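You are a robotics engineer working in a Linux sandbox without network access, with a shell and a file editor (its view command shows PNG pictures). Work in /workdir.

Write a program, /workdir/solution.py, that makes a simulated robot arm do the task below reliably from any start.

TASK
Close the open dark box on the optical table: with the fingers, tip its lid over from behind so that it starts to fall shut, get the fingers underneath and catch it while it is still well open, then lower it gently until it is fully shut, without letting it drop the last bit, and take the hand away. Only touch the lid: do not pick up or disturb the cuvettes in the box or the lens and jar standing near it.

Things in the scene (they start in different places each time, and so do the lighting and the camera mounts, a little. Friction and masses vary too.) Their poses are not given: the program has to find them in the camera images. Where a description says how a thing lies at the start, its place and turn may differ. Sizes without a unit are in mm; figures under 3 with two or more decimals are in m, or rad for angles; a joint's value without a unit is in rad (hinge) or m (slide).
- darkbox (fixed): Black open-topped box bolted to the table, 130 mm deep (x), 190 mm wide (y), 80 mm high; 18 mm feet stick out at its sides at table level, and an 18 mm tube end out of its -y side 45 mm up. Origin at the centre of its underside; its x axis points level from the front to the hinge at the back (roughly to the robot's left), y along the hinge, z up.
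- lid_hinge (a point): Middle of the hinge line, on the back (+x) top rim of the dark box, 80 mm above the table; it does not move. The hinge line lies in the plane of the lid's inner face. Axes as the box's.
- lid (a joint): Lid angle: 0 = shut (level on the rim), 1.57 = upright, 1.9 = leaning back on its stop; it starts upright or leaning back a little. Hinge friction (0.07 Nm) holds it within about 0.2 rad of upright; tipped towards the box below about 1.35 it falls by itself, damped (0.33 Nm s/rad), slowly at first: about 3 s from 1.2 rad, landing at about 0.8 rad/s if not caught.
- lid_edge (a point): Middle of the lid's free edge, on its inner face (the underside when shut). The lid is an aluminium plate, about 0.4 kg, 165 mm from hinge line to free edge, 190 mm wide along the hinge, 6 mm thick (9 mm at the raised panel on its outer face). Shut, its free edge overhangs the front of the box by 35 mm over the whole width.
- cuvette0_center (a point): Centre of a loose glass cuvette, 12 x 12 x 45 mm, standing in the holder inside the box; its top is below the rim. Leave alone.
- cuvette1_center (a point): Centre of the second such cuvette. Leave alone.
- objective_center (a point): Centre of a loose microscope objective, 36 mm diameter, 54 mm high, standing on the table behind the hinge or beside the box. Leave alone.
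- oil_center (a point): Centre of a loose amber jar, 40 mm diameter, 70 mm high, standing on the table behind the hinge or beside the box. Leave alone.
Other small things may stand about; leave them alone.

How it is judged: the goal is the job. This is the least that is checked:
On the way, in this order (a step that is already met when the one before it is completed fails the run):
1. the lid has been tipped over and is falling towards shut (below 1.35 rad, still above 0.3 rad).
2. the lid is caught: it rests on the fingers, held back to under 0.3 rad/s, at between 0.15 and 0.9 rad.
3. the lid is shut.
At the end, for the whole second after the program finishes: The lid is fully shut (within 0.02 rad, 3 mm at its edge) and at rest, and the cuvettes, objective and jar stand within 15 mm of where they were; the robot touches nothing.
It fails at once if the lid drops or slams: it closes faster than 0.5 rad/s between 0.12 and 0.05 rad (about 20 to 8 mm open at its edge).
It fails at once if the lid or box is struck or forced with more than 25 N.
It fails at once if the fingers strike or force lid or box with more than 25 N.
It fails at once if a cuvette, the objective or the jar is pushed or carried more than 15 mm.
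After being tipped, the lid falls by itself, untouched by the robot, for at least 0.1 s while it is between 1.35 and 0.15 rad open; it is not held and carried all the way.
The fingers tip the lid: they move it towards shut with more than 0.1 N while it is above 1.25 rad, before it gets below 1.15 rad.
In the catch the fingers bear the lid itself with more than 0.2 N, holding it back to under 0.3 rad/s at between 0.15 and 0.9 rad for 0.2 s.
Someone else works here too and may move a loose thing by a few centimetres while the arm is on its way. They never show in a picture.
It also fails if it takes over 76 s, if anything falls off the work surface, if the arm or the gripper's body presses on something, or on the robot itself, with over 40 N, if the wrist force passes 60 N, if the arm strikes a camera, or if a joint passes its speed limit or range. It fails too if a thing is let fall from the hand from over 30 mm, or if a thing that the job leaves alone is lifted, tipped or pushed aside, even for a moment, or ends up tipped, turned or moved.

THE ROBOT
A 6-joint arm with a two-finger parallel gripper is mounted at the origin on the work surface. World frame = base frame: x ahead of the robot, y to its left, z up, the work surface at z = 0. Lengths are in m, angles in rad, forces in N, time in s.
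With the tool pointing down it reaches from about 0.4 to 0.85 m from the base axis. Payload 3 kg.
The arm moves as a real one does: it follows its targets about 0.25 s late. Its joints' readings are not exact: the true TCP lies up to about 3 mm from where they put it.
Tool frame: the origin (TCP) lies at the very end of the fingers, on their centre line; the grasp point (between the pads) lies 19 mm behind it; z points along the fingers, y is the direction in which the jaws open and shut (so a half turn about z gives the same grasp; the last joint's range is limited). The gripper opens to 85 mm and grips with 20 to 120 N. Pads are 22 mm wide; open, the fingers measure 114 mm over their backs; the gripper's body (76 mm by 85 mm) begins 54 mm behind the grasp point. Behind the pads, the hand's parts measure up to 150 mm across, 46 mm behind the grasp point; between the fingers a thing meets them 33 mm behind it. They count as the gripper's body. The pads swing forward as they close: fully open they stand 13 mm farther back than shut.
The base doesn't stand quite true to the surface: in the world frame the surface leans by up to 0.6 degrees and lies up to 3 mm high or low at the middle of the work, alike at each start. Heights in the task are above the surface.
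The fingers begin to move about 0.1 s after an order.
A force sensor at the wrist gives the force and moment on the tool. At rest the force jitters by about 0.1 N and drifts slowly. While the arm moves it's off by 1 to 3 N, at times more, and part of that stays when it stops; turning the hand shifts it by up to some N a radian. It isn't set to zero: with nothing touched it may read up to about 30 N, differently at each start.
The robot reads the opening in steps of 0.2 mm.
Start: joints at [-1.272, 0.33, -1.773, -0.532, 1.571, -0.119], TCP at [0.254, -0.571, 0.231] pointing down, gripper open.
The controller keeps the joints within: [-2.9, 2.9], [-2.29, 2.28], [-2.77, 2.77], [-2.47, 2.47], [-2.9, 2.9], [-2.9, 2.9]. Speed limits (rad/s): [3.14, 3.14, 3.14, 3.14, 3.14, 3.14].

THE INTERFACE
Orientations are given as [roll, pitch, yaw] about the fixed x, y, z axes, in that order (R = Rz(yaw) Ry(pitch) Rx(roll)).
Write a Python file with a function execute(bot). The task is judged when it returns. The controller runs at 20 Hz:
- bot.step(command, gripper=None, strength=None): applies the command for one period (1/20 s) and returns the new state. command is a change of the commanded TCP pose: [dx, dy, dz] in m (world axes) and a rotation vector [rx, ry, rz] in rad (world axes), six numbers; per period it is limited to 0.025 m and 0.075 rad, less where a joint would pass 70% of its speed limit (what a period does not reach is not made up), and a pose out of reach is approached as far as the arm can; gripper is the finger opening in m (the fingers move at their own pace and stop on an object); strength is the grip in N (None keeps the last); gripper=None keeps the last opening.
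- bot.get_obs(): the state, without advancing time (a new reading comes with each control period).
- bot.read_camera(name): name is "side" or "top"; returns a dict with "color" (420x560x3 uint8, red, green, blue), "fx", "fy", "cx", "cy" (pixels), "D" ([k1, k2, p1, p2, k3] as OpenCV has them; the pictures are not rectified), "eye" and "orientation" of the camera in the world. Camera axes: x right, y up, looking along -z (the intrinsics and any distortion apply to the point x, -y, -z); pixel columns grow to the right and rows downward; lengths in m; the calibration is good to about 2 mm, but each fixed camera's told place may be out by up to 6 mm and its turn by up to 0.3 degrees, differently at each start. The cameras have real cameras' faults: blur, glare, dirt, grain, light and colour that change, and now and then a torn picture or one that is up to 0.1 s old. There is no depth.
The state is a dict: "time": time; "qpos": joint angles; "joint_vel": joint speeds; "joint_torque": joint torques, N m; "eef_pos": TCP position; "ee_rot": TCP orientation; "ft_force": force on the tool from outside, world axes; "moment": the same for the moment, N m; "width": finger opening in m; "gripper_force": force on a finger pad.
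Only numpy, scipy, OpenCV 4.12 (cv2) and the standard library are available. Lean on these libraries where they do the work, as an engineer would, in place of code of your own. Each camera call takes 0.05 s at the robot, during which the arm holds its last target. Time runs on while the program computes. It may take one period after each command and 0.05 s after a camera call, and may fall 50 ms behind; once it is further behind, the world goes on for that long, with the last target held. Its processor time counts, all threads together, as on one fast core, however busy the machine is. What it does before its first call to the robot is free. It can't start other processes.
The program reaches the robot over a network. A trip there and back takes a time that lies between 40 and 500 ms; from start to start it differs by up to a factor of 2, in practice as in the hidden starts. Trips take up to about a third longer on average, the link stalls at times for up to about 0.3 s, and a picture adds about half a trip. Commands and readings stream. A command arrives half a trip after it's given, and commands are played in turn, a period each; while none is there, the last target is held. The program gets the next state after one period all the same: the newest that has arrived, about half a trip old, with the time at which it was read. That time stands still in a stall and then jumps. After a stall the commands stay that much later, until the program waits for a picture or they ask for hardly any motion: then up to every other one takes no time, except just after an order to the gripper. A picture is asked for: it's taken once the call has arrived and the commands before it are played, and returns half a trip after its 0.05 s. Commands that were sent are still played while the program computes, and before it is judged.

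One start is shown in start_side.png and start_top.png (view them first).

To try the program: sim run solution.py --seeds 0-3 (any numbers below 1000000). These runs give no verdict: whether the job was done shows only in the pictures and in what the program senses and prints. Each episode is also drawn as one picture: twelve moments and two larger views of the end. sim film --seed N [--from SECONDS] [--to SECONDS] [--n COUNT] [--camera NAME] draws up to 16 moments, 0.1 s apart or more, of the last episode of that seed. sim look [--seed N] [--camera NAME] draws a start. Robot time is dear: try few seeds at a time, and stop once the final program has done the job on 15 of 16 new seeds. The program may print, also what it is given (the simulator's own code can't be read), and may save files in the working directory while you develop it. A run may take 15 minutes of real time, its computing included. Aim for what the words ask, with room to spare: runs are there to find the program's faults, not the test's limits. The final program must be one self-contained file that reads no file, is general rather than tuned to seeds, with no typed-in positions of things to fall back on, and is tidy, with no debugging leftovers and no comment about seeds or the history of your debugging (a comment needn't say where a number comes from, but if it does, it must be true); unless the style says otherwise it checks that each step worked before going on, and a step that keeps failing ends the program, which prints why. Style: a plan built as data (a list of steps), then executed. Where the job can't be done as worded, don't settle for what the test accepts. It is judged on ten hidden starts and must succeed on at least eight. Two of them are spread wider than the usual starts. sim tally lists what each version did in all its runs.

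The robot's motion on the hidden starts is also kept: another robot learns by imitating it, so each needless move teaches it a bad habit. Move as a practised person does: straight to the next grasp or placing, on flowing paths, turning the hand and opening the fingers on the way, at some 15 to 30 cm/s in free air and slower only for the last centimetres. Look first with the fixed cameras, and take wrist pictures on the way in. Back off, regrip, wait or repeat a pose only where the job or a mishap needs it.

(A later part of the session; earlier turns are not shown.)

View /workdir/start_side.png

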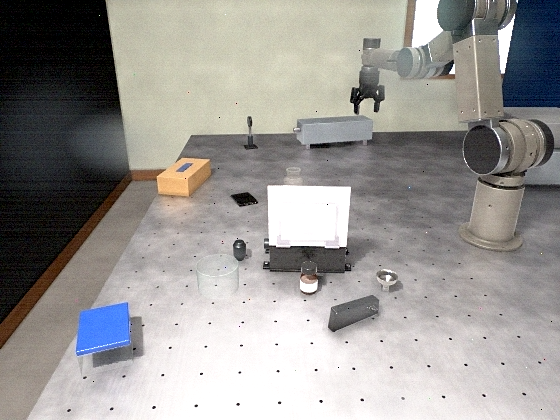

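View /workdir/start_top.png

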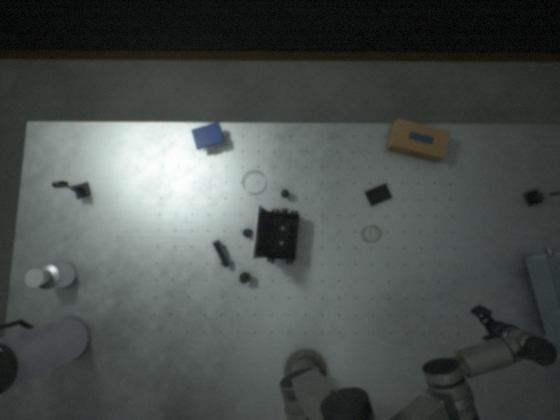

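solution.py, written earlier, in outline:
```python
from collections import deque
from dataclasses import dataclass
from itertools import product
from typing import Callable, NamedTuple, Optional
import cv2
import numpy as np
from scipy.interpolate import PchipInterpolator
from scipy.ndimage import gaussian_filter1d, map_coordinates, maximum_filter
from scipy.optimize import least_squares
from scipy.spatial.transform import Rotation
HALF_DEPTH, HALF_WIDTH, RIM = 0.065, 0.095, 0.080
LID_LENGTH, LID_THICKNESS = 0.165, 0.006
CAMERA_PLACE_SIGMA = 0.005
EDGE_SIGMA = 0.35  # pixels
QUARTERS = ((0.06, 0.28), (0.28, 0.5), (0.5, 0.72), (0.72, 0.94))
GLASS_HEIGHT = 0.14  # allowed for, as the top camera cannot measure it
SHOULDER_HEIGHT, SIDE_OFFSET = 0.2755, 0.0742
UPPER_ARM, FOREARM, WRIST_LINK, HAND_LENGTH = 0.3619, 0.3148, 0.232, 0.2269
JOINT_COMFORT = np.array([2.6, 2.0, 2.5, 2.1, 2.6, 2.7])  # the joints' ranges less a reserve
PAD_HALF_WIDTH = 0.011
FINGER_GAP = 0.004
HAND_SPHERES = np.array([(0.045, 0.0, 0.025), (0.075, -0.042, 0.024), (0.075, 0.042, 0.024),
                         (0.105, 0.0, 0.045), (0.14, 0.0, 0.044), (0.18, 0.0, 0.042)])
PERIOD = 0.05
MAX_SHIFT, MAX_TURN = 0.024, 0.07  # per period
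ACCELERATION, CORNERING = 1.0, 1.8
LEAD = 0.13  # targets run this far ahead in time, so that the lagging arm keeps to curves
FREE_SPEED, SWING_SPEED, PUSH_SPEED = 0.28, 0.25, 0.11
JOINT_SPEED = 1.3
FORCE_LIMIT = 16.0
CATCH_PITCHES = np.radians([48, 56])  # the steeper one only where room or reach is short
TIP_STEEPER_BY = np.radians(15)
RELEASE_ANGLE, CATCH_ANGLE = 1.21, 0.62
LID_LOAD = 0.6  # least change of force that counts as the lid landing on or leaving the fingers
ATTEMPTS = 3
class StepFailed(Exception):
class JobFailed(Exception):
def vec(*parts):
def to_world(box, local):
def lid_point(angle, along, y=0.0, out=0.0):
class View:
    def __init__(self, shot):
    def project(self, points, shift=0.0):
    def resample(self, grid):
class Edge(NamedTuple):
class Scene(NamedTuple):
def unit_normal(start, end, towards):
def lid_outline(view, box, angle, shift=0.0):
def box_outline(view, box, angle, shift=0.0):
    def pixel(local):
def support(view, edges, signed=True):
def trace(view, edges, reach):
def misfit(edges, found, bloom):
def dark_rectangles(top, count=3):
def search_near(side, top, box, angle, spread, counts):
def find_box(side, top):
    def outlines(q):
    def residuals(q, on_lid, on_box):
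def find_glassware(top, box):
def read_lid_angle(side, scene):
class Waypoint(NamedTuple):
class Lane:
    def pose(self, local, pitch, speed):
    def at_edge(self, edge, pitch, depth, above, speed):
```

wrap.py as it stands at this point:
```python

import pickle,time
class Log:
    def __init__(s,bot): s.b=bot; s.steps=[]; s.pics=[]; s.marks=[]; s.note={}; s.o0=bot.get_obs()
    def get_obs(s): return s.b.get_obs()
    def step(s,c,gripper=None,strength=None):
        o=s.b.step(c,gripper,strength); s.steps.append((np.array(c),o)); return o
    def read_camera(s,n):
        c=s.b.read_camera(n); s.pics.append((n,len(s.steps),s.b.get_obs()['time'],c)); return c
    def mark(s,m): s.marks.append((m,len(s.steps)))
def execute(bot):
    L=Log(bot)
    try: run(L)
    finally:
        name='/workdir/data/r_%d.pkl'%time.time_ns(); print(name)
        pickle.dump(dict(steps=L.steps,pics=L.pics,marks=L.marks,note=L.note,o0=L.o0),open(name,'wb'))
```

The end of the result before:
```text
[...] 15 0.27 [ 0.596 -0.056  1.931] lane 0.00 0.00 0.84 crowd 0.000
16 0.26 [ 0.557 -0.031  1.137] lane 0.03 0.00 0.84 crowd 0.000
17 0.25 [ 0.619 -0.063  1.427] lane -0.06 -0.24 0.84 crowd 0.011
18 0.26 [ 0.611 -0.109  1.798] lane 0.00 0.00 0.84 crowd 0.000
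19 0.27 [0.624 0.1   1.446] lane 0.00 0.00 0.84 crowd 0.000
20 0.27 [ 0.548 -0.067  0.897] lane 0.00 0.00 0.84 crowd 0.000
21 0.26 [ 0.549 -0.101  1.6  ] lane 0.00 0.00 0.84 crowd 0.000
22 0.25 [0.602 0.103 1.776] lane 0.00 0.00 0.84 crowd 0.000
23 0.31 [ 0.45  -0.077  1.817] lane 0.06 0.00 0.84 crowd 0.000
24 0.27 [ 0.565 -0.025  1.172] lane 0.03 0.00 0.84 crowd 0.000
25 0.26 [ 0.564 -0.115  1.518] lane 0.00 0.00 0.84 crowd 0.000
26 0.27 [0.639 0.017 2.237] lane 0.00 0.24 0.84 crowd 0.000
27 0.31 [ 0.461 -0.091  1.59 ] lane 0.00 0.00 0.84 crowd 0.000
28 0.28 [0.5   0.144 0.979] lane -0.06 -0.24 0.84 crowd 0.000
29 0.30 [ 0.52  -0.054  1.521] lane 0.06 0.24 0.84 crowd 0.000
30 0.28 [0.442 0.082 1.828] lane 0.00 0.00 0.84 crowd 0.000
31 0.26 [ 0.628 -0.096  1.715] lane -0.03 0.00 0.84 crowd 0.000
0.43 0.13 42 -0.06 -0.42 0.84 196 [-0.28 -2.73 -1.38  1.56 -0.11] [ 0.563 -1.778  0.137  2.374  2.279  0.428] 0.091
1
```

```bash
cd /workdir; rm data/r_*; cat > wrap.py <<'E'

import pickle,time
PROBE=False
class Log:
    def __init__(s,bot): s.b=bot; s.steps=[]; s.pics=[]; s.marks=[]; s.note={}; s.o0=bot.get_obs()
    def get_obs(s): return s.b.get_obs()
    def step(s,c,gripper=None,strength=None):
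        o=s.b.step(c,gripper,strength); s.steps.append((np.array(c),o)); return o
    def read_camera(s,n):
        c=s.b.read_camera(n); s.pics.append((n,len(s.steps),s.b.get_obs()['time'],c)); return c
_execute,_perform=execute,perform
JOB=[]
def perform(job,step):
    JOB[:]=[job]
    try: _perform(job,step)
    finally:
        job.bot.marks.append((step.name,len(job.bot.steps)))
        if job.scene: job.bot.note['scene']=(job.scene.box,job.scene.angle,job.scene.side_shift,job.lane.y,job.lane.lean,job.lane.pitch)
def probe(job):
    arm=job.arm; b=job.scene.box; L=Lane(b,0,0,0); V=np.pi/2; out=[]
    for start,d in (((-.128,0,.068),(1,0,0)),((0.0,0.0,.101),(0,0,-1))):
        arm.follow([L.pose(np.array([start[0],0,.14]),V,.2),L.pose(np.array(start),V,.1)]); arm.arrive(.001); arm.hold_until(lambda:False,.3)
        w=to_world((0,0,b[2]),np.array(d,float)); f=arm.force(); p0=arm.pos; H=[]
        for i in range(150):
            arm.aim(arm.pos+w*.00025,arm.rot); F=-(arm.state['ft_force']-f)@w; H.append(((arm.state['eef_pos']-p0)@w,F))
            if F>4: break
        k=max(i for i,h in enumerate(H) if h[1]<1.5); out.append(H[k][0]*1000)
        arm.follow([Waypoint(p0,arm.rot,.1),Waypoint(p0+(0,0,.06),arm.rot,.15)])
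    print('probe: lid edge dx %.1f mm, top dz %.1f mm'%(out[0]-17,12-out[1]))
def execute(bot):
    L=Log(bot)
    try:
        _execute(L); L.note['end']=len(L.steps); print(np.round(L.note['scene'][0],3),np.round(L.note['scene'][1],2),np.round(L.note['scene'][3:],2),'t',bot.get_obs()['time'])
        if PROBE: probe(JOB[0])
    finally:
        name='/workdir/data/r_%d.pkl'%time.time_ns(); print(name)
        pickle.dump(dict(steps=L.steps,pics=L.pics,marks=L.marks,note=L.note,o0=L.o0),open(name,'wb'))
E
cat solution.py wrap.py | sed 's/^PROBE=False/PROBE=True/' > dev.py; sim run dev.py --seeds 17,23,28,29
```

```text
seed 17: stopped at 25.19 s: the program stopped with an error, or used up its computing time (25.19 s, 0.27 s of it while the program computed)
  peaks (forces smoothed over 0.04 s; joint_speed as a share of its limit): {'wrist_N': 25.59, 'joint_speed': 0.42}
  printed:
    Traceback (most recent call last):
      File "/workdir/dev.py", line 653, in execute
        if PROBE: probe(JOB[0])
                  ~~~~~^^^^^^^^
      File "/workdir/dev.py", line 647, in probe
        arm.follow([Waypoint(p0,arm.rot,.1),Waypoint(p0+(0,0,.06),arm.rot,.15)])
        ~~~~~~~~~~^^^^^^^^^^^^^^^^^^^^^^^^^^^^^^^^^^^^^^^^^^^^^^^^^^^^^^^^^^^^^^
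      File "/workdir/dev.py", line 493, in follow
        raise JobFailed("the hand ran into something")
    program.JobFailed: the hand ran into something
    The lid is shut.
    [ 0.611 -0.109  1.798] 1.56 [0.   0.   0.84] t 12.3917
    /workdir/data/r_1799215860515193863.pkl
seed 23: stopped at 28.19 s: the program stopped with an error, or used up its computing time (28.19 s, 0.17 s of it while the program computed)
  peaks (forces smoothed over 0.04 s; joint_speed as a share of its limit): {'wrist_N': 38.1, 'joint_speed': 0.42}
  printed:
    Traceback (most recent call last):
      File "/workdir/dev.py", line 653, in execute
        if PROBE: probe(JOB[0])
                  ~~~~~^^^^^^^^
      File "/workdir/dev.py", line 647, in probe
        arm.follow([Waypoint(p0,arm.rot,.1),Waypoint(p0+(0,0,.06),arm.rot,.15)])
        ~~~~~~~~~~^^^^^^^^^^^^^^^^^^^^^^^^^^^^^^^^^^^^^^^^^^^^^^^^^^^^^^^^^^^^^^
      File "/workdir/dev.py", line 493, in follow
        raise JobFailed("the hand ran into something")
    program.JobFailed: the hand ran into something
    The lid is shut.
    [0.602 0.103 1.776] 1.66 [0.   0.   0.84] t 13.3417
    /workdir/data/r_1799215862009197461.pkl
seed 28: stopped at 18.45 s: the program stopped with an error, or used up its computing time (18.45 s, 0.27 s of it while the program computed)
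  peaks (forces smoothed over 0.04 s; joint_speed as a share of its limit): {'wrist_N': 22.29, 'joint_speed': 0.43}
  printed:
    Traceback (most recent call last):
      File "/workdir/dev.py", line 653, in execute
        if PROBE: probe(JOB[0])
                  ~~~~~^^^^^^^^
      File "/workdir/dev.py", line 647, in probe
        arm.follow([Waypoint(p0,arm.rot,.1),Waypoint(p0+(0,0,.06),arm.rot,.15)])
        ~~~~~~~~~~^^^^^^^^^^^^^^^^^^^^^^^^^^^^^^^^^^^^^^^^^^^^^^^^^^^^^^^^^^^^^^
      File "/workdir/dev.py", line 493, in follow
        raise JobFailed("the hand ran into something")
    program.JobFailed: the hand ran into something
    The lid is shut.
    [0.5   0.144 0.979] 1.55 [-0.06 -0.24  0.84] t 12.25
    /workdir/data/r_1799215855859152079.pkl
seed 29: stopped at 24.74 s: the program stopped with an error, or used up its computing time (24.74 s, 0.13 s of it while the program computed)
  peaks (forces smoothed over 0.04 s; joint_speed as a share of its limit): {'wrist_N': 34.58, 'joint_speed': 0.4}
  printed:
    Traceback (most recent call last):
      File "/workdir/dev.py", line 653, in execute
        if PROBE: probe(JOB[0])
                  ~~~~~^^^^^^^^
      File "/workdir/dev.py", line 647, in probe
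        arm.follow([Waypoint(p0,arm.rot,.1),Waypoint(p0+(0,0,.06),arm.rot,.15)])
        ~~~~~~~~~~^^^^^^^^^^^^^^^^^^^^^^^^^^^^^^^^^^^^^^^^^^^^^^^^^^^^^^^^^^^^^^
      File "/workdir/dev.py", line 493, in follow
        raise JobFailed("the hand ran into something")
    program.JobFailed: the hand ran into something
    The lid is shut.
    [ 0.52  -0.054  1.521] 1.69 [0.06 0.24 0.84] t 11.1417
    /workdir/data/r_1799215860411466551.pkl
seed 17 drawn, picture: /workdir/pics/film_38_17.png
seed 23 drawn, picture: /workdir/pics/film_38_23.png
seed 28 drawn, picture: /workdir/pics/film_38_28.png
seed 29 drawn, picture: /workdir/pics/film_38_29.png
4 run
```

```bash
cd /workdir; cat > an.py <<'E'
import pickle,sys,glob,numpy as np
from solution import *
np.set_printoptions(precision=1,suppress=True,linewidth=220)
def load(f):
    d=pickle.load(open(f,'rb')); b=d['note']['scene'][0]
    Rb=Rotation.from_euler('z',b[2]).as_matrix(); loc=lambda p:((p-[b[0],b[1],0])@Rb*1000)
    d['cmd']=loc(d['o0']['eef_pos']+np.cumsum([c[:3] for c,o in d['steps']],0)); d['P']=loc(np.array([o['eef_pos'] for c,o in d['steps']]))
    d['F']=(np.array([o['ft_force'] for c,o in d['steps']])-d['o0']['ft_force'])@Rb; d['t']=np.array([o['time'] for c,o in d['steps']]); return d
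if __name__=='__main__':
    d=load(sys.argv[1]); print(d['marks'],[(p[0],p[1],p[2]) for p in d['pics']])
    for i in range(*map(int,sys.argv[2:5])):
        if i<len(d['t']): print(i,'%.2f'%d['t'][i],d['cmd'][i],d['P'][i],d['F'][i])
E
python3 an.py data/r_1799215860411466551.pkl 40 215 1; python3 - <<'E'
from an import *
for f in sorted(glob.glob('data/r_*')):
    d=load(f); e=d['note']['end']; P,F=d['P'][e:],d['F'][e:]
    for ax,sg,m,nom in ((0,-1,(abs(P[:,2]-68)<2)&(P[:,0]<-90),-111),(2,1,(abs(P[:,0])<2)&(P[:,2]<103),89)):
        k=np.flatnonzero(m)
        if len(k)>15:
            ff=sg*(F[k,ax]-np.median(F[k[5:15],ax])); j=np.argmax(ff>4); print(f[-10:],ax,P[k[j-4:j+2],ax]-nom,ff[j-4:j+2])
E
```

```text
[('find the box', 0), ('tip the lid and catch it', 120), ('lower the lid', 184), ('take the hand away', 207)] [('side', 0, 0.15), ('top', 0, 0.3917), ('side', 206, 11.0833)]
40 2.58 [ -8.3  62.2 263.7] [-111.7   74.9  262.2] [-0.9 -1.8  2.2]
41 2.63 [  5.7  61.2 263.8] [-97.9  72.4 262.5] [-1.1 -1.7  1.7]
42 2.68 [ 19.7  60.4 263.9] [-84.1  70.2 262.8] [-0.3 -0.8  1.2]
43 2.73 [ 33.7  59.8 263.9] [-70.3  68.1 263.1] [-0.1 -0.4  1.1]
44 2.78 [ 47.7  59.4 263.9] [-56.5  66.2 263.3] [-1.2 -1.5  1.1]
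45 2.83 [ 61.7  59.2 263.9] [-44.9  64.7 263.4] [-1.2 -1.9  1.6]
46 2.88 [ 75.7  59.2 263.9] [-28.8  62.9 263.6] [-0.9 -1.4  1.8]
47 2.92 [ 89.7  59.4 263.7] [-19.5  62.  263.7] [-1.  -2.6  1.5]
48 2.98 [103.3  59.7 263.6] [ -3.2  60.5 263.8] [-0.9 -1.2  1.3]
49 3.03 [115.   60.  263.3] [ 13.   59.4 263.8] [-1.1 -0.7  1.3]
50 3.08 [123.3  60.1 262.4] [ 27.   58.6 264.1] [-1.6 -0.7  1.3]
51 3.13 [129.1  60.1 259.1] [ 41.2  57.9 265.1] [-1.4 -1.7  0.9]
52 3.17 [134.6  60.  252.4] [ 50.8  57.5 266.2] [-1.3 -1.8  1.6]
53 3.22 [139.3  60.  244. ] [ 65.1  57.1 267.5] [-0.8 -1.   2. ]
54 3.26 [140.3  60.  235.9] [ 76.6  56.9 268. ] [-0.6 -0.8  1.5]
55 3.32 [135.7  60.  229.6] [ 90.9  57.1 267.6] [-0.6 -0.9  1.8]
56 3.38 [128.5  60.  225.4] [104.7  57.3 265.9] [-0.5 -0.9  1.7]
57 3.42 [122.1  60.  222.1] [112.1  57.3 263.5] [-0.4 -0.9  2.1]
58 3.48 [115.8  60.  220.4] [119.6  57.4 259.4] [-0.2 -1.3  2.1]
59 3.52 [109.   60.  220.3] [124.3  57.4 255.2] [ 0.4 -0.2  2.7]
60 3.58 [102.7  60.  221.7] [128.1  57.6 247.9] [-0.1 -0.9  1.7]
61 3.63 [ 96.8  60.  224.2] [128.5  57.9 242.7] [-0.6 -1.5  1.7]
62 3.68 [ 91.3  60.  226.5] [128.5  58.4 238.1] [ 0.7 -1.1  2. ]
63 3.73 [ 85.9  60.  228.1] [126.8  58.8 234.7] [ 0.7 -1.1  1.5]
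64 3.77 [ 80.5  60.  228.9] [122.9  59.1 231.2] [ 0.2 -1.5  1.2]
65 3.83 [ 74.9  60.  228.9] [116.8  58.7 229.4] [-0.3 -1.2  1.4]
66 3.88 [ 69.4  60.  228.6] [110.9  58.7 227.6] [-1.1 -1.9  3.3]
67 3.93 [ 63.9  60.  228.4] [106.1  60.1 225. ] [ 3.5 -3.1  7.3]
68 3.98 [ 58.4  60.  228.4] [101.1  61.2 223.9] [ 2.3 -3.8  8.3]
69 4.02 [ 52.9  60.  228.4] [ 97.4  61.5 223.7] [ 1.3 -3.6  7.4]
70 4.08 [ 47.4  60.  228.2] [ 90.   61.8 223.9] [ 1.3 -3.7  4.6]
71 4.12 [ 41.9  60.  227.8] [ 86.3  61.9 223.9] [ 0.6 -3.7  4. ]
72 4.18 [ 36.4  60.  227.1] [ 78.9  62.1 223.9] [ 0.9 -3.5  2.1]
73 4.22 [ 31.   60.  226.3] [ 75.2  62.2 223.8] [ 0.8 -3.1  1.5]
74 4.28 [ 25.5  60.  226. ] [ 67.9  62.4 223.7] [ 1.  -1.7  1.9]
75 4.33 [ 20.5  60.  227.6] [ 62.4  62.4 223.7] [ 0.6 -1.2  1.3]
76 4.38 [ 17.2  60.  234.7] [ 56.9  62.3 223.6] [ 0.9 -1.   1.1]
77 4.43 [ 15.4  60.  246.5] [ 51.3  62.  223.9] [ 0.6 -0.6  0.9]
78 4.47 [ 12.6  60.  254.9] [ 47.4  61.7 224.2] [ 0.3 -0.8  1. ]
79 4.52 [  6.7  60.  255.1] [ 41.6  61.2 224.7] [ 0.2 -1.3  0.9]
80 4.58 [ -3.6  60.  250.4] [ 34.2  60.9 225.9] [-0.9 -1.5  0.7]
81 4.60 [-17.5  60.  246.5] [ 32.5  60.8 226.5] [-0.5 -0.9  0.3]
82 4.67 [-33.   60.  244.2] [ 25.7  60.6 231.5] [-1.1 -1.   0.7]
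83 4.72 [-47.7  60.  241.8] [ 22.3  60.4 235.6] [-1.6 -1.6  1. ]
84 4.78 [-60.4  60.  237.8] [ 17.1  60.2 240.8] [-0.8 -1.1  2.5]
85 4.83 [-70.9  60.  230.2] [ 10.2  60.  243.7] [ 0.2 -1.1  2. ]
86 4.88 [-79.2  60.  218.9] [  2.2  60.  244.7] [ 0.3 -1.2  1.4]
87 4.93 [-85.5  60.  206.5] [ -7.5  59.7 246.1] [-0.1 -1.2  2.9]
88 4.98 [-89.4  60.  193.4] [-18.5  59.3 245.8] [-0.  -0.8  2.3]
89 5.01 [-90.7  60.  179.7] [-24.3  59.2 245.1] [-0.4 -1.2  2.8]
90 5.08 [-90.5  60.  166.7] [-41.4  59.  240.3] [-0.9 -1.   2.6]
91 5.13 [-89.1  60.  156.7] [-52.   59.  234.9] [-0.8 -1.6  3. ]
92 5.18 [-84.2  60.  150.4] [-61.6  59.  227.6] [-0.3 -1.1  3.2]
93 5.23 [-73.8  60.  146.1] [-69.6  59.1 218.7] [-1.5 -1.1  2.4]
94 5.28 [-61.7  60.  143.2] [-76.1  59.2 208.5] [-1.  -0.3  1.2]
95 5.33 [-54.2  60.  142.7] [-80.   60.1 196.9] [-1.5  0.8 -0. ]
96 5.37 [-52.3  60.  143.8] [-81.9  60.4 189.6] [-0.5  0.4 -0.4]
97 5.43 [-53.8  60.  145.3] [-84.8  58.3 178.8] [-2.1 -2.1  1.8]
98 5.47 [-56.3  60.  146.6] [-84.1  58.  171.9] [-0.6 -1.4  1.2]
99 5.53 [-58.   60.  147.4] [-81.   58.4 163.5] [-1.1 -1.5  1.4]
100 5.58 [-58.6  60.  147.7] [-77.3  58.6 159.1] [-0.9 -1.7  1.2]
101 5.62 [-58.7  60.  147.7] [-73.4  58.7 155.9] [-0.1 -1.4  1.1]
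102 5.67 [-58.7  60.  147.7] [-69.2  58.9 153.2] [-0.3 -1.5  1.6]
103 5.73 [-58.7  60.  147.7] [-66.4  59.  151.9] [-0.7 -1.3  2. ]
104 5.74 [-58.7  60.  147.7] [-66.1  59.1 151.7] [-0.8 -1.4  2.2]
105 5.83 [-58.7  60.  147.7] [-63.5  59.3 150.5] [-0.7 -1.5  2.2]
106 5.86 [-58.7  60.  147.7] [-62.8  59.4 150.2] [-0.9 -1.3  1.9]
107 5.92 [-58.7  60.  147.7] [-61.8  59.6 149.7] [-0.3 -1.5  2.3]
108 5.96 [-58.7  60.  147.7] [-61.2  59.7 149.4] [-0.5 -1.6  1.9]
109 6.03 [-58.7  60.  147.7] [-60.4  59.8 149. ] [-0.6 -1.6  2.3]
110 6.07 [-58.7  60.  147.7] [-60.1  59.8 148.9] [-0.5 -1.3  2.2]
111 6.12 [-58.7  60.  147.7] [-59.7  59.9 148.7] [-0.8 -1.4  2.1]
112 6.18 [-58.7  60.  147.7] [-59.5  59.9 148.6] [-0.7 -1.3  2.2]
113 6.23 [-58.7  60.  147.7] [-59.3  59.9 148.5] [-0.8 -1.2  2.3]
114 6.27 [-58.7  60.  147.7] [-59.3  59.9 148.5] [-0.6 -1.5  2.1]
115 6.33 [-58.7  60.  147.7] [-59.2  59.9 148.4] [-3.3 -0.8 -1.4]
116 6.35 [-58.7  60.  147.7] [-59.2  60.  148.3] [-2.4 -1.8  1.1]
117 6.42 [-58.7  60.  147.7] [-59.1  60.  148.3] [-2.5 -1.7  1.6]
118 6.47 [-58.7  60.  147.7] [-59.1  60.  148.3] [-2.7 -2.   1.7]
119 6.52 [-58.7  60.  147.7] [-59.1  60.  148.3] [-2.4 -1.7  1.7]
120 6.58 [-60.1  60.  145.7] [-59.1  60.  148.3] [-2.4 -1.9  1.7]
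121 6.63 [-62.6  60.  142.2] [-59.1  60.  148.3] [-2.5 -1.9  1.7]
122 6.68 [-65.1  60.  138.3] [-59.1  60.  148.3] [-2.6 -1.8  1.9]
123 6.73 [-67.   60.  135.3] [-59.1  60.  148.3] [-2.6 -1.9  1.9]
124 6.78 [-68.5  60.  132.6] [-59.2  59.9 148.2] [-2.4 -0.3  2. ]
125 6.83 [-70.  60. 130.] [-59.3  59.8 147.7] [-2.5 -0.9  2.5]
126 6.88 [-71.4  60.  127.4] [-59.4  59.7 146.2] [-2.4 -1.2  2. ]
127 6.93 [-72.7  60.  124.7] [-59.5  59.6 144.2] [-2.1 -1.5  2.6]
128 6.97 [-74.   60.  121.9] [-59.7  59.5 142.2] [-1.2 -1.8  2.2]
129 7.03 [-75.2  60.  119.2] [-60.8  59.5 139.7] [-1.7 -1.9  2.4]
130 7.08 [-76.3  60.  116.4] [-62.6  59.6 136.6] [-1.5 -2.2  2.3]
131 7.13 [-77.5  60.  113.6] [-64.3  59.8 134. ] [-0.9 -1.7  1.5]
132 7.18 [-78.5  60.  110.8] [-66.   59.9 131.3] [-0.8 -2.1  1.3]
133 7.23 [-79.6  60.  108. ] [-67.9  60.2 128.4] [-0.8 -1.6  1.6]
134 7.28 [-80.6  60.  105.2] [-69.7  60.5 125.5] [-0.8 -1.8  1.3]
135 7.32 [-81.6  60.  102.3] [-70.8  60.6 123.7] [-0.9 -1.8  1.4]
136 7.38 [-82.5  60.   99.5] [-72.9  60.7 120. ] [-0.6 -2.2  1.3]
137 7.43 [-83.4  60.   96.8] [-74.3  60.8 117.2] [-0.5 -1.7  1.3]
138 7.47 [-84.1  60.   94.7] [-75.4  60.9 114.9] [-0.8 -2.1  1.2]
139 7.53 [-84.7  60.   93. ] [-76.9  60.9 111.6] [-0.7 -1.8  1.7]
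140 7.58 [-85.2  60.   91.1] [-78.1  60.9 108.8] [-0.8 -1.9  1.2]
141 7.62 [-85.9  60.   89. ] [-79.1  60.9 106.5] [-1.2 -1.3  1.2]
142 7.68 [-86.5  60.   86.9] [-80.3  60.9 103.3] [-1.3 -0.9  1. ]
143 7.73 [-87.1  60.   84.7] [-81.4  60.8 100.8] [-1.6 -0.5  0.8]
144 7.77 [-87.6  60.   82.6] [-82.2  60.6  99.4] [-1.5 -0.7  1. ]
145 7.83 [-88.  60.  81.] [-83.5  60.2  96.7] [-1.1 -0.9  0.8]
146 7.88 [-88.3  60.   79.9] [-84.2  60.2  94.9] [-0.6 -1.   0.8]
147 7.93 [-88.6  60.   78.6] [-85.   60.1  92.4] [-0.9 -0.9  0.7]
148 7.98 [-89.   60.   77.1] [-85.7  60.   90.3] [-0.9 -1.1  0.7]
149 8.03 [-89.3  60.   75.5] [-86.4  60.   88.3] [-1.  -1.4  0.8]
150 8.08 [-89.7  60.   74. ] [-86.9  60.   86.3] [-0.6 -1.4  0.7]
151 8.13 [-90.   60.   72.4] [-87.4  60.   84.6] [-1.1 -1.3  0.7]
152 8.18 [-90.3  60.   70.8] [-87.8  60.   82.9] [-0.9 -1.3  0.8]
153 8.22 [-90.5  60.   69.2] [-88.1  60.   81.9] [-1.  -1.5  0.7]
154 8.28 [-90.7  60.   67.7] [-88.6  60.   80.1] [-1.1 -1.2  0.9]
155 8.33 [-90.9  60.   66.1] [-89.   59.9  78.3] [-0.9 -1.2  0.7]
156 8.38 [-91.   60.   64.5] [-89.3  59.9  77. ] [-1.1 -1.4  0.7]
157 8.43 [-91.2  60.   62.9] [-89.7  59.9  75.4] [-0.9 -1.5  0.5]
158 8.47 [-91.3  60.   61.3] [-90.   59.9  73.9] [-0.8 -1.2  0.6]
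159 8.53 [-91.4  60.   59.7] [-90.4  59.9  72.3] [-0.9 -0.9  0.6]
160 8.56 [-91.5  60.   58.1] [-90.6  59.8  71.3] [-0.8 -0.8  0.7]
161 8.63 [-91.7  60.   56.5] [-91.   59.7  69. ] [-0.9 -0.8  0.1]
162 8.68 [-92.   60.   54.9] [-91.3  59.7  67.7] [-0.8 -0.8  0.7]
163 8.73 [-92.3  60.   53.4] [-91.6  59.6  65.9] [-1.2 -0.9  0.6]
164 8.78 [-92.6  60.   52.2] [-91.8  59.4  64.4] [-1.2 -0.8  0.9]
165 8.82 [-92.9  60.   51.2] [-92.   59.4  63.1] [-1.1 -0.7  1. ]
166 8.88 [-93.4  60.   50.3] [-92.2  59.3  61.6] [-1.2 -1.   0.8]
167 8.88 [-93.9  60.   49.3] [-92.2  59.3  61.6] [-1.2 -1.   0.8]
168 8.88 [-94.5  60.   48.2] [-92.2  59.3  61.6] [-1.2 -1.   0.8]
169 8.88 [-95.1  60.   47.2] [-92.2  59.3  61.6] [-1.2 -1.   0.8]
170 9.07 [-95.7  60.   46.2] [-93.   59.3  55.7] [-1.1 -1.6  0.3]
171 9.13 [-96.4  60.   45.1] [-93.2  59.4  54.4] [-0.9 -1.9  0.4]
172 9.17 [-97.1  60.   44.1] [-93.2  59.4  53.9] [-1.1 -1.9  0.3]
173 9.21 [-97.7  60.   43.2] [-93.3  59.5  53.4] [-0.7 -2.   0.2]
174 9.27 [-98.3  60.   42.5] [-93.4  59.6  52.8] [-0.9 -2.3  0.6]
175 9.32 [-98.4  60.   42.3] [-93.5  59.7  52.1] [-1.1 -2.1  0.6]
176 9.38 [-98.3  60.   42.5] [-93.7  59.9  51.1] [-1.  -2.4  0.5]
177 9.43 [-98.   60.   42.9] [-93.8  60.2  50.1] [-1.2 -2.2  0.8]
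178 9.47 [-97.9  60.   43.1] [-93.9  60.5  49.2] [-0.8 -1.2  2.2]
179 9.53 [-97.8  60.   43.2] [-94.1  60.9  47.9] [-0.6 -1.6  2. ]
180 9.58 [-97.8  60.   43.2] [-94.4  61.   46.9] [-0.6 -1.4  1.9]
181 9.61 [-97.8  60.   43.2] [-94.8  60.9  46.5] [-0.7 -1.8  2.1]
182 9.68 [-97.8  60.   43.2] [-96.2  60.7  45.3] [-0.7 -1.4  2.1]
183 9.73 [-97.8  60.   43.2] [-96.8  60.5  44.6] [-0.8 -1.6  2.2]
184 9.78 [-99.9  60.   44.9] [-97.3  60.4  44.1] [-0.5 -1.6  2.2]
185 9.82 [-104.6   59.9   48.8] [-97.5  60.3  43.9] [-0.6 -1.5  2.2]
186 9.88 [-111.8   59.8   54.8] [-97.8  60.2  43.7] [-0.6 -1.4  2.2]
187 9.93 [-119.6   59.7   61.8] [-97.9  60.2  43.7] [-0.8 -1.6  2.1]
188 9.98 [-125.7   59.7   68.7] [-98.   60.1  43.7] [-0.3 -1.3  1.9]
189 10.03 [-129.7   59.9   75.6] [-98.7  59.8  43.9] [-0.1 -1.2  2. ]
190 10.07 [-131.5   60.2   83.7] [-100.1   59.3   44.3] [-0.5 -1.9  2. ]
191 10.13 [-132.3   60.6   94.2] [-102.3   59.8   45.2] [ 0.1 -1.5  1.2]
192 10.16 [-133.7   61.2  107.7] [-103.9   59.9   46.3] [ 0.6 -1.6  1. ]
193 10.23 [-135.9   61.9  122.7] [-110.5   59.6   51.8] [-0.3 -1.8  1.6]
194 10.27 [-137.5   62.6  136.8] [-113.8   59.5   55. ] [-0.6 -2.   1.6]
195 10.33 [-138.5   63.2  149.6] [-119.9   59.3   62.5] [-0.6 -1.6  2.4]
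196 10.38 [-139.    63.9  162. ] [-123.1   59.3   68.1] [-0.8 -1.2  1.6]
197 10.43 [-139.1   64.5  173.1] [-126.4   59.4   76.1] [-0.7 -1.9  1.6]
198 10.48 [-138.9   65.   181.1] [-129.8   59.6   87.3] [-1.1 -2.3  1.3]
199 10.53 [-138.6   65.2  185. ] [-132.5   59.7   98.3] [-1.3 -1.1  1.2]
200 10.58 [-138.4   65.3  185.6] [-134.8   59.9  110.1] [-1.1 -1.1  0.8]
201 10.63 [-138.2   65.2  183.8] [-136.7   60.3  122.3] [-0.8 -0.8  1.1]
202 10.68 [-138.1   65.   180.9] [-138.2   60.7  134.4] [-1.6 -1.1  2.3]
203 10.73 [-138.1   64.9  178.9] [-139.2   61.2  145.8] [-1.  -1.1  2.7]
204 10.78 [-138.1   64.8  178.1] [-139.6   61.6  154.3] [-1.3 -0.8  2.7]
205 10.82 [-138.1   64.8  177.9] [-139.9   62.2  162.7] [-0.8 -1.3  2.3]
206 11.14 [-138.1   64.8  177.9] [-138.6   64.5  177.4] [-0.5 -1.5  2.3]
207 11.19 [-137.7   62.2  177.4] [-138.6   64.6  177.7] [-0.6 -1.4  2.1]
208 11.24 [-136.8   56.8  176.3] [-138.6   64.6  177.9] [-0.8 -1.5  2.1]
209 11.28 [-135.7   49.3  174.6] [-138.6   64.6  178.1] [-1.  -1.5  2. ]
210 11.31 [-134.6   42.2  172.6] [-138.6   64.6  178.2] [-0.9 -1.5  2. ]
211 11.39 [-133.5   35.4  170.4] [-139.2   65.2  177.9] [ 0.  -0.3  0.2]
212 11.44 [-132.4   28.4  167.8] [-141.5   63.5  178.8] [-2.2 -1.   1.9]
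213 11.49 [-131.4   21.7  164.9] [-142.8   60.2  179.7] [-2.  -1.   1.6]
214 11.53 [-130.5   15.8  161.8] [-143.    56.9  180.2] [-1.3 -1.2  2.2]
152079.pkl 0 [-3.2 -3.  -2.8 -2.5 -2.4 -2.4] [ 0.2  0.   0.  -0.   4.8  6.5]
466551.pkl 0 [-3.7 -3.4 -3.3 -3.1 -3.1 -3. ] [-0.  -0.  -0.1  1.9  4.6  7.8]
466551.pkl 2 [-4.9 -5.2 -5.3 -5.6 -5.7 -5.7] [-0.1 -0.1  0.   2.8 10.6 17.6]
193863.pkl 0 [-6.2 -5.9 -5.7 -5.7 -5.6 -5.6] [ 0.2 -0.   1.   3.2  5.7  7. ]
193863.pkl 2 [-5.  -5.3 -5.5 -5.7 -5.9 -6. ] [ 0.2  0.2 -0.   0.   4.7 10. ]
197461.pkl 0 [3.6 3.9 4.3 4.3 4.4 4.4] [0.4 0.2 2.4 2.1 5.6 7.7]
197461.pkl 2 [-3.5 -3.8 -4.  -4.2 -4.3 -4.4] [ 0.2  0.1  0.   0.1  6.1 12.1]
```

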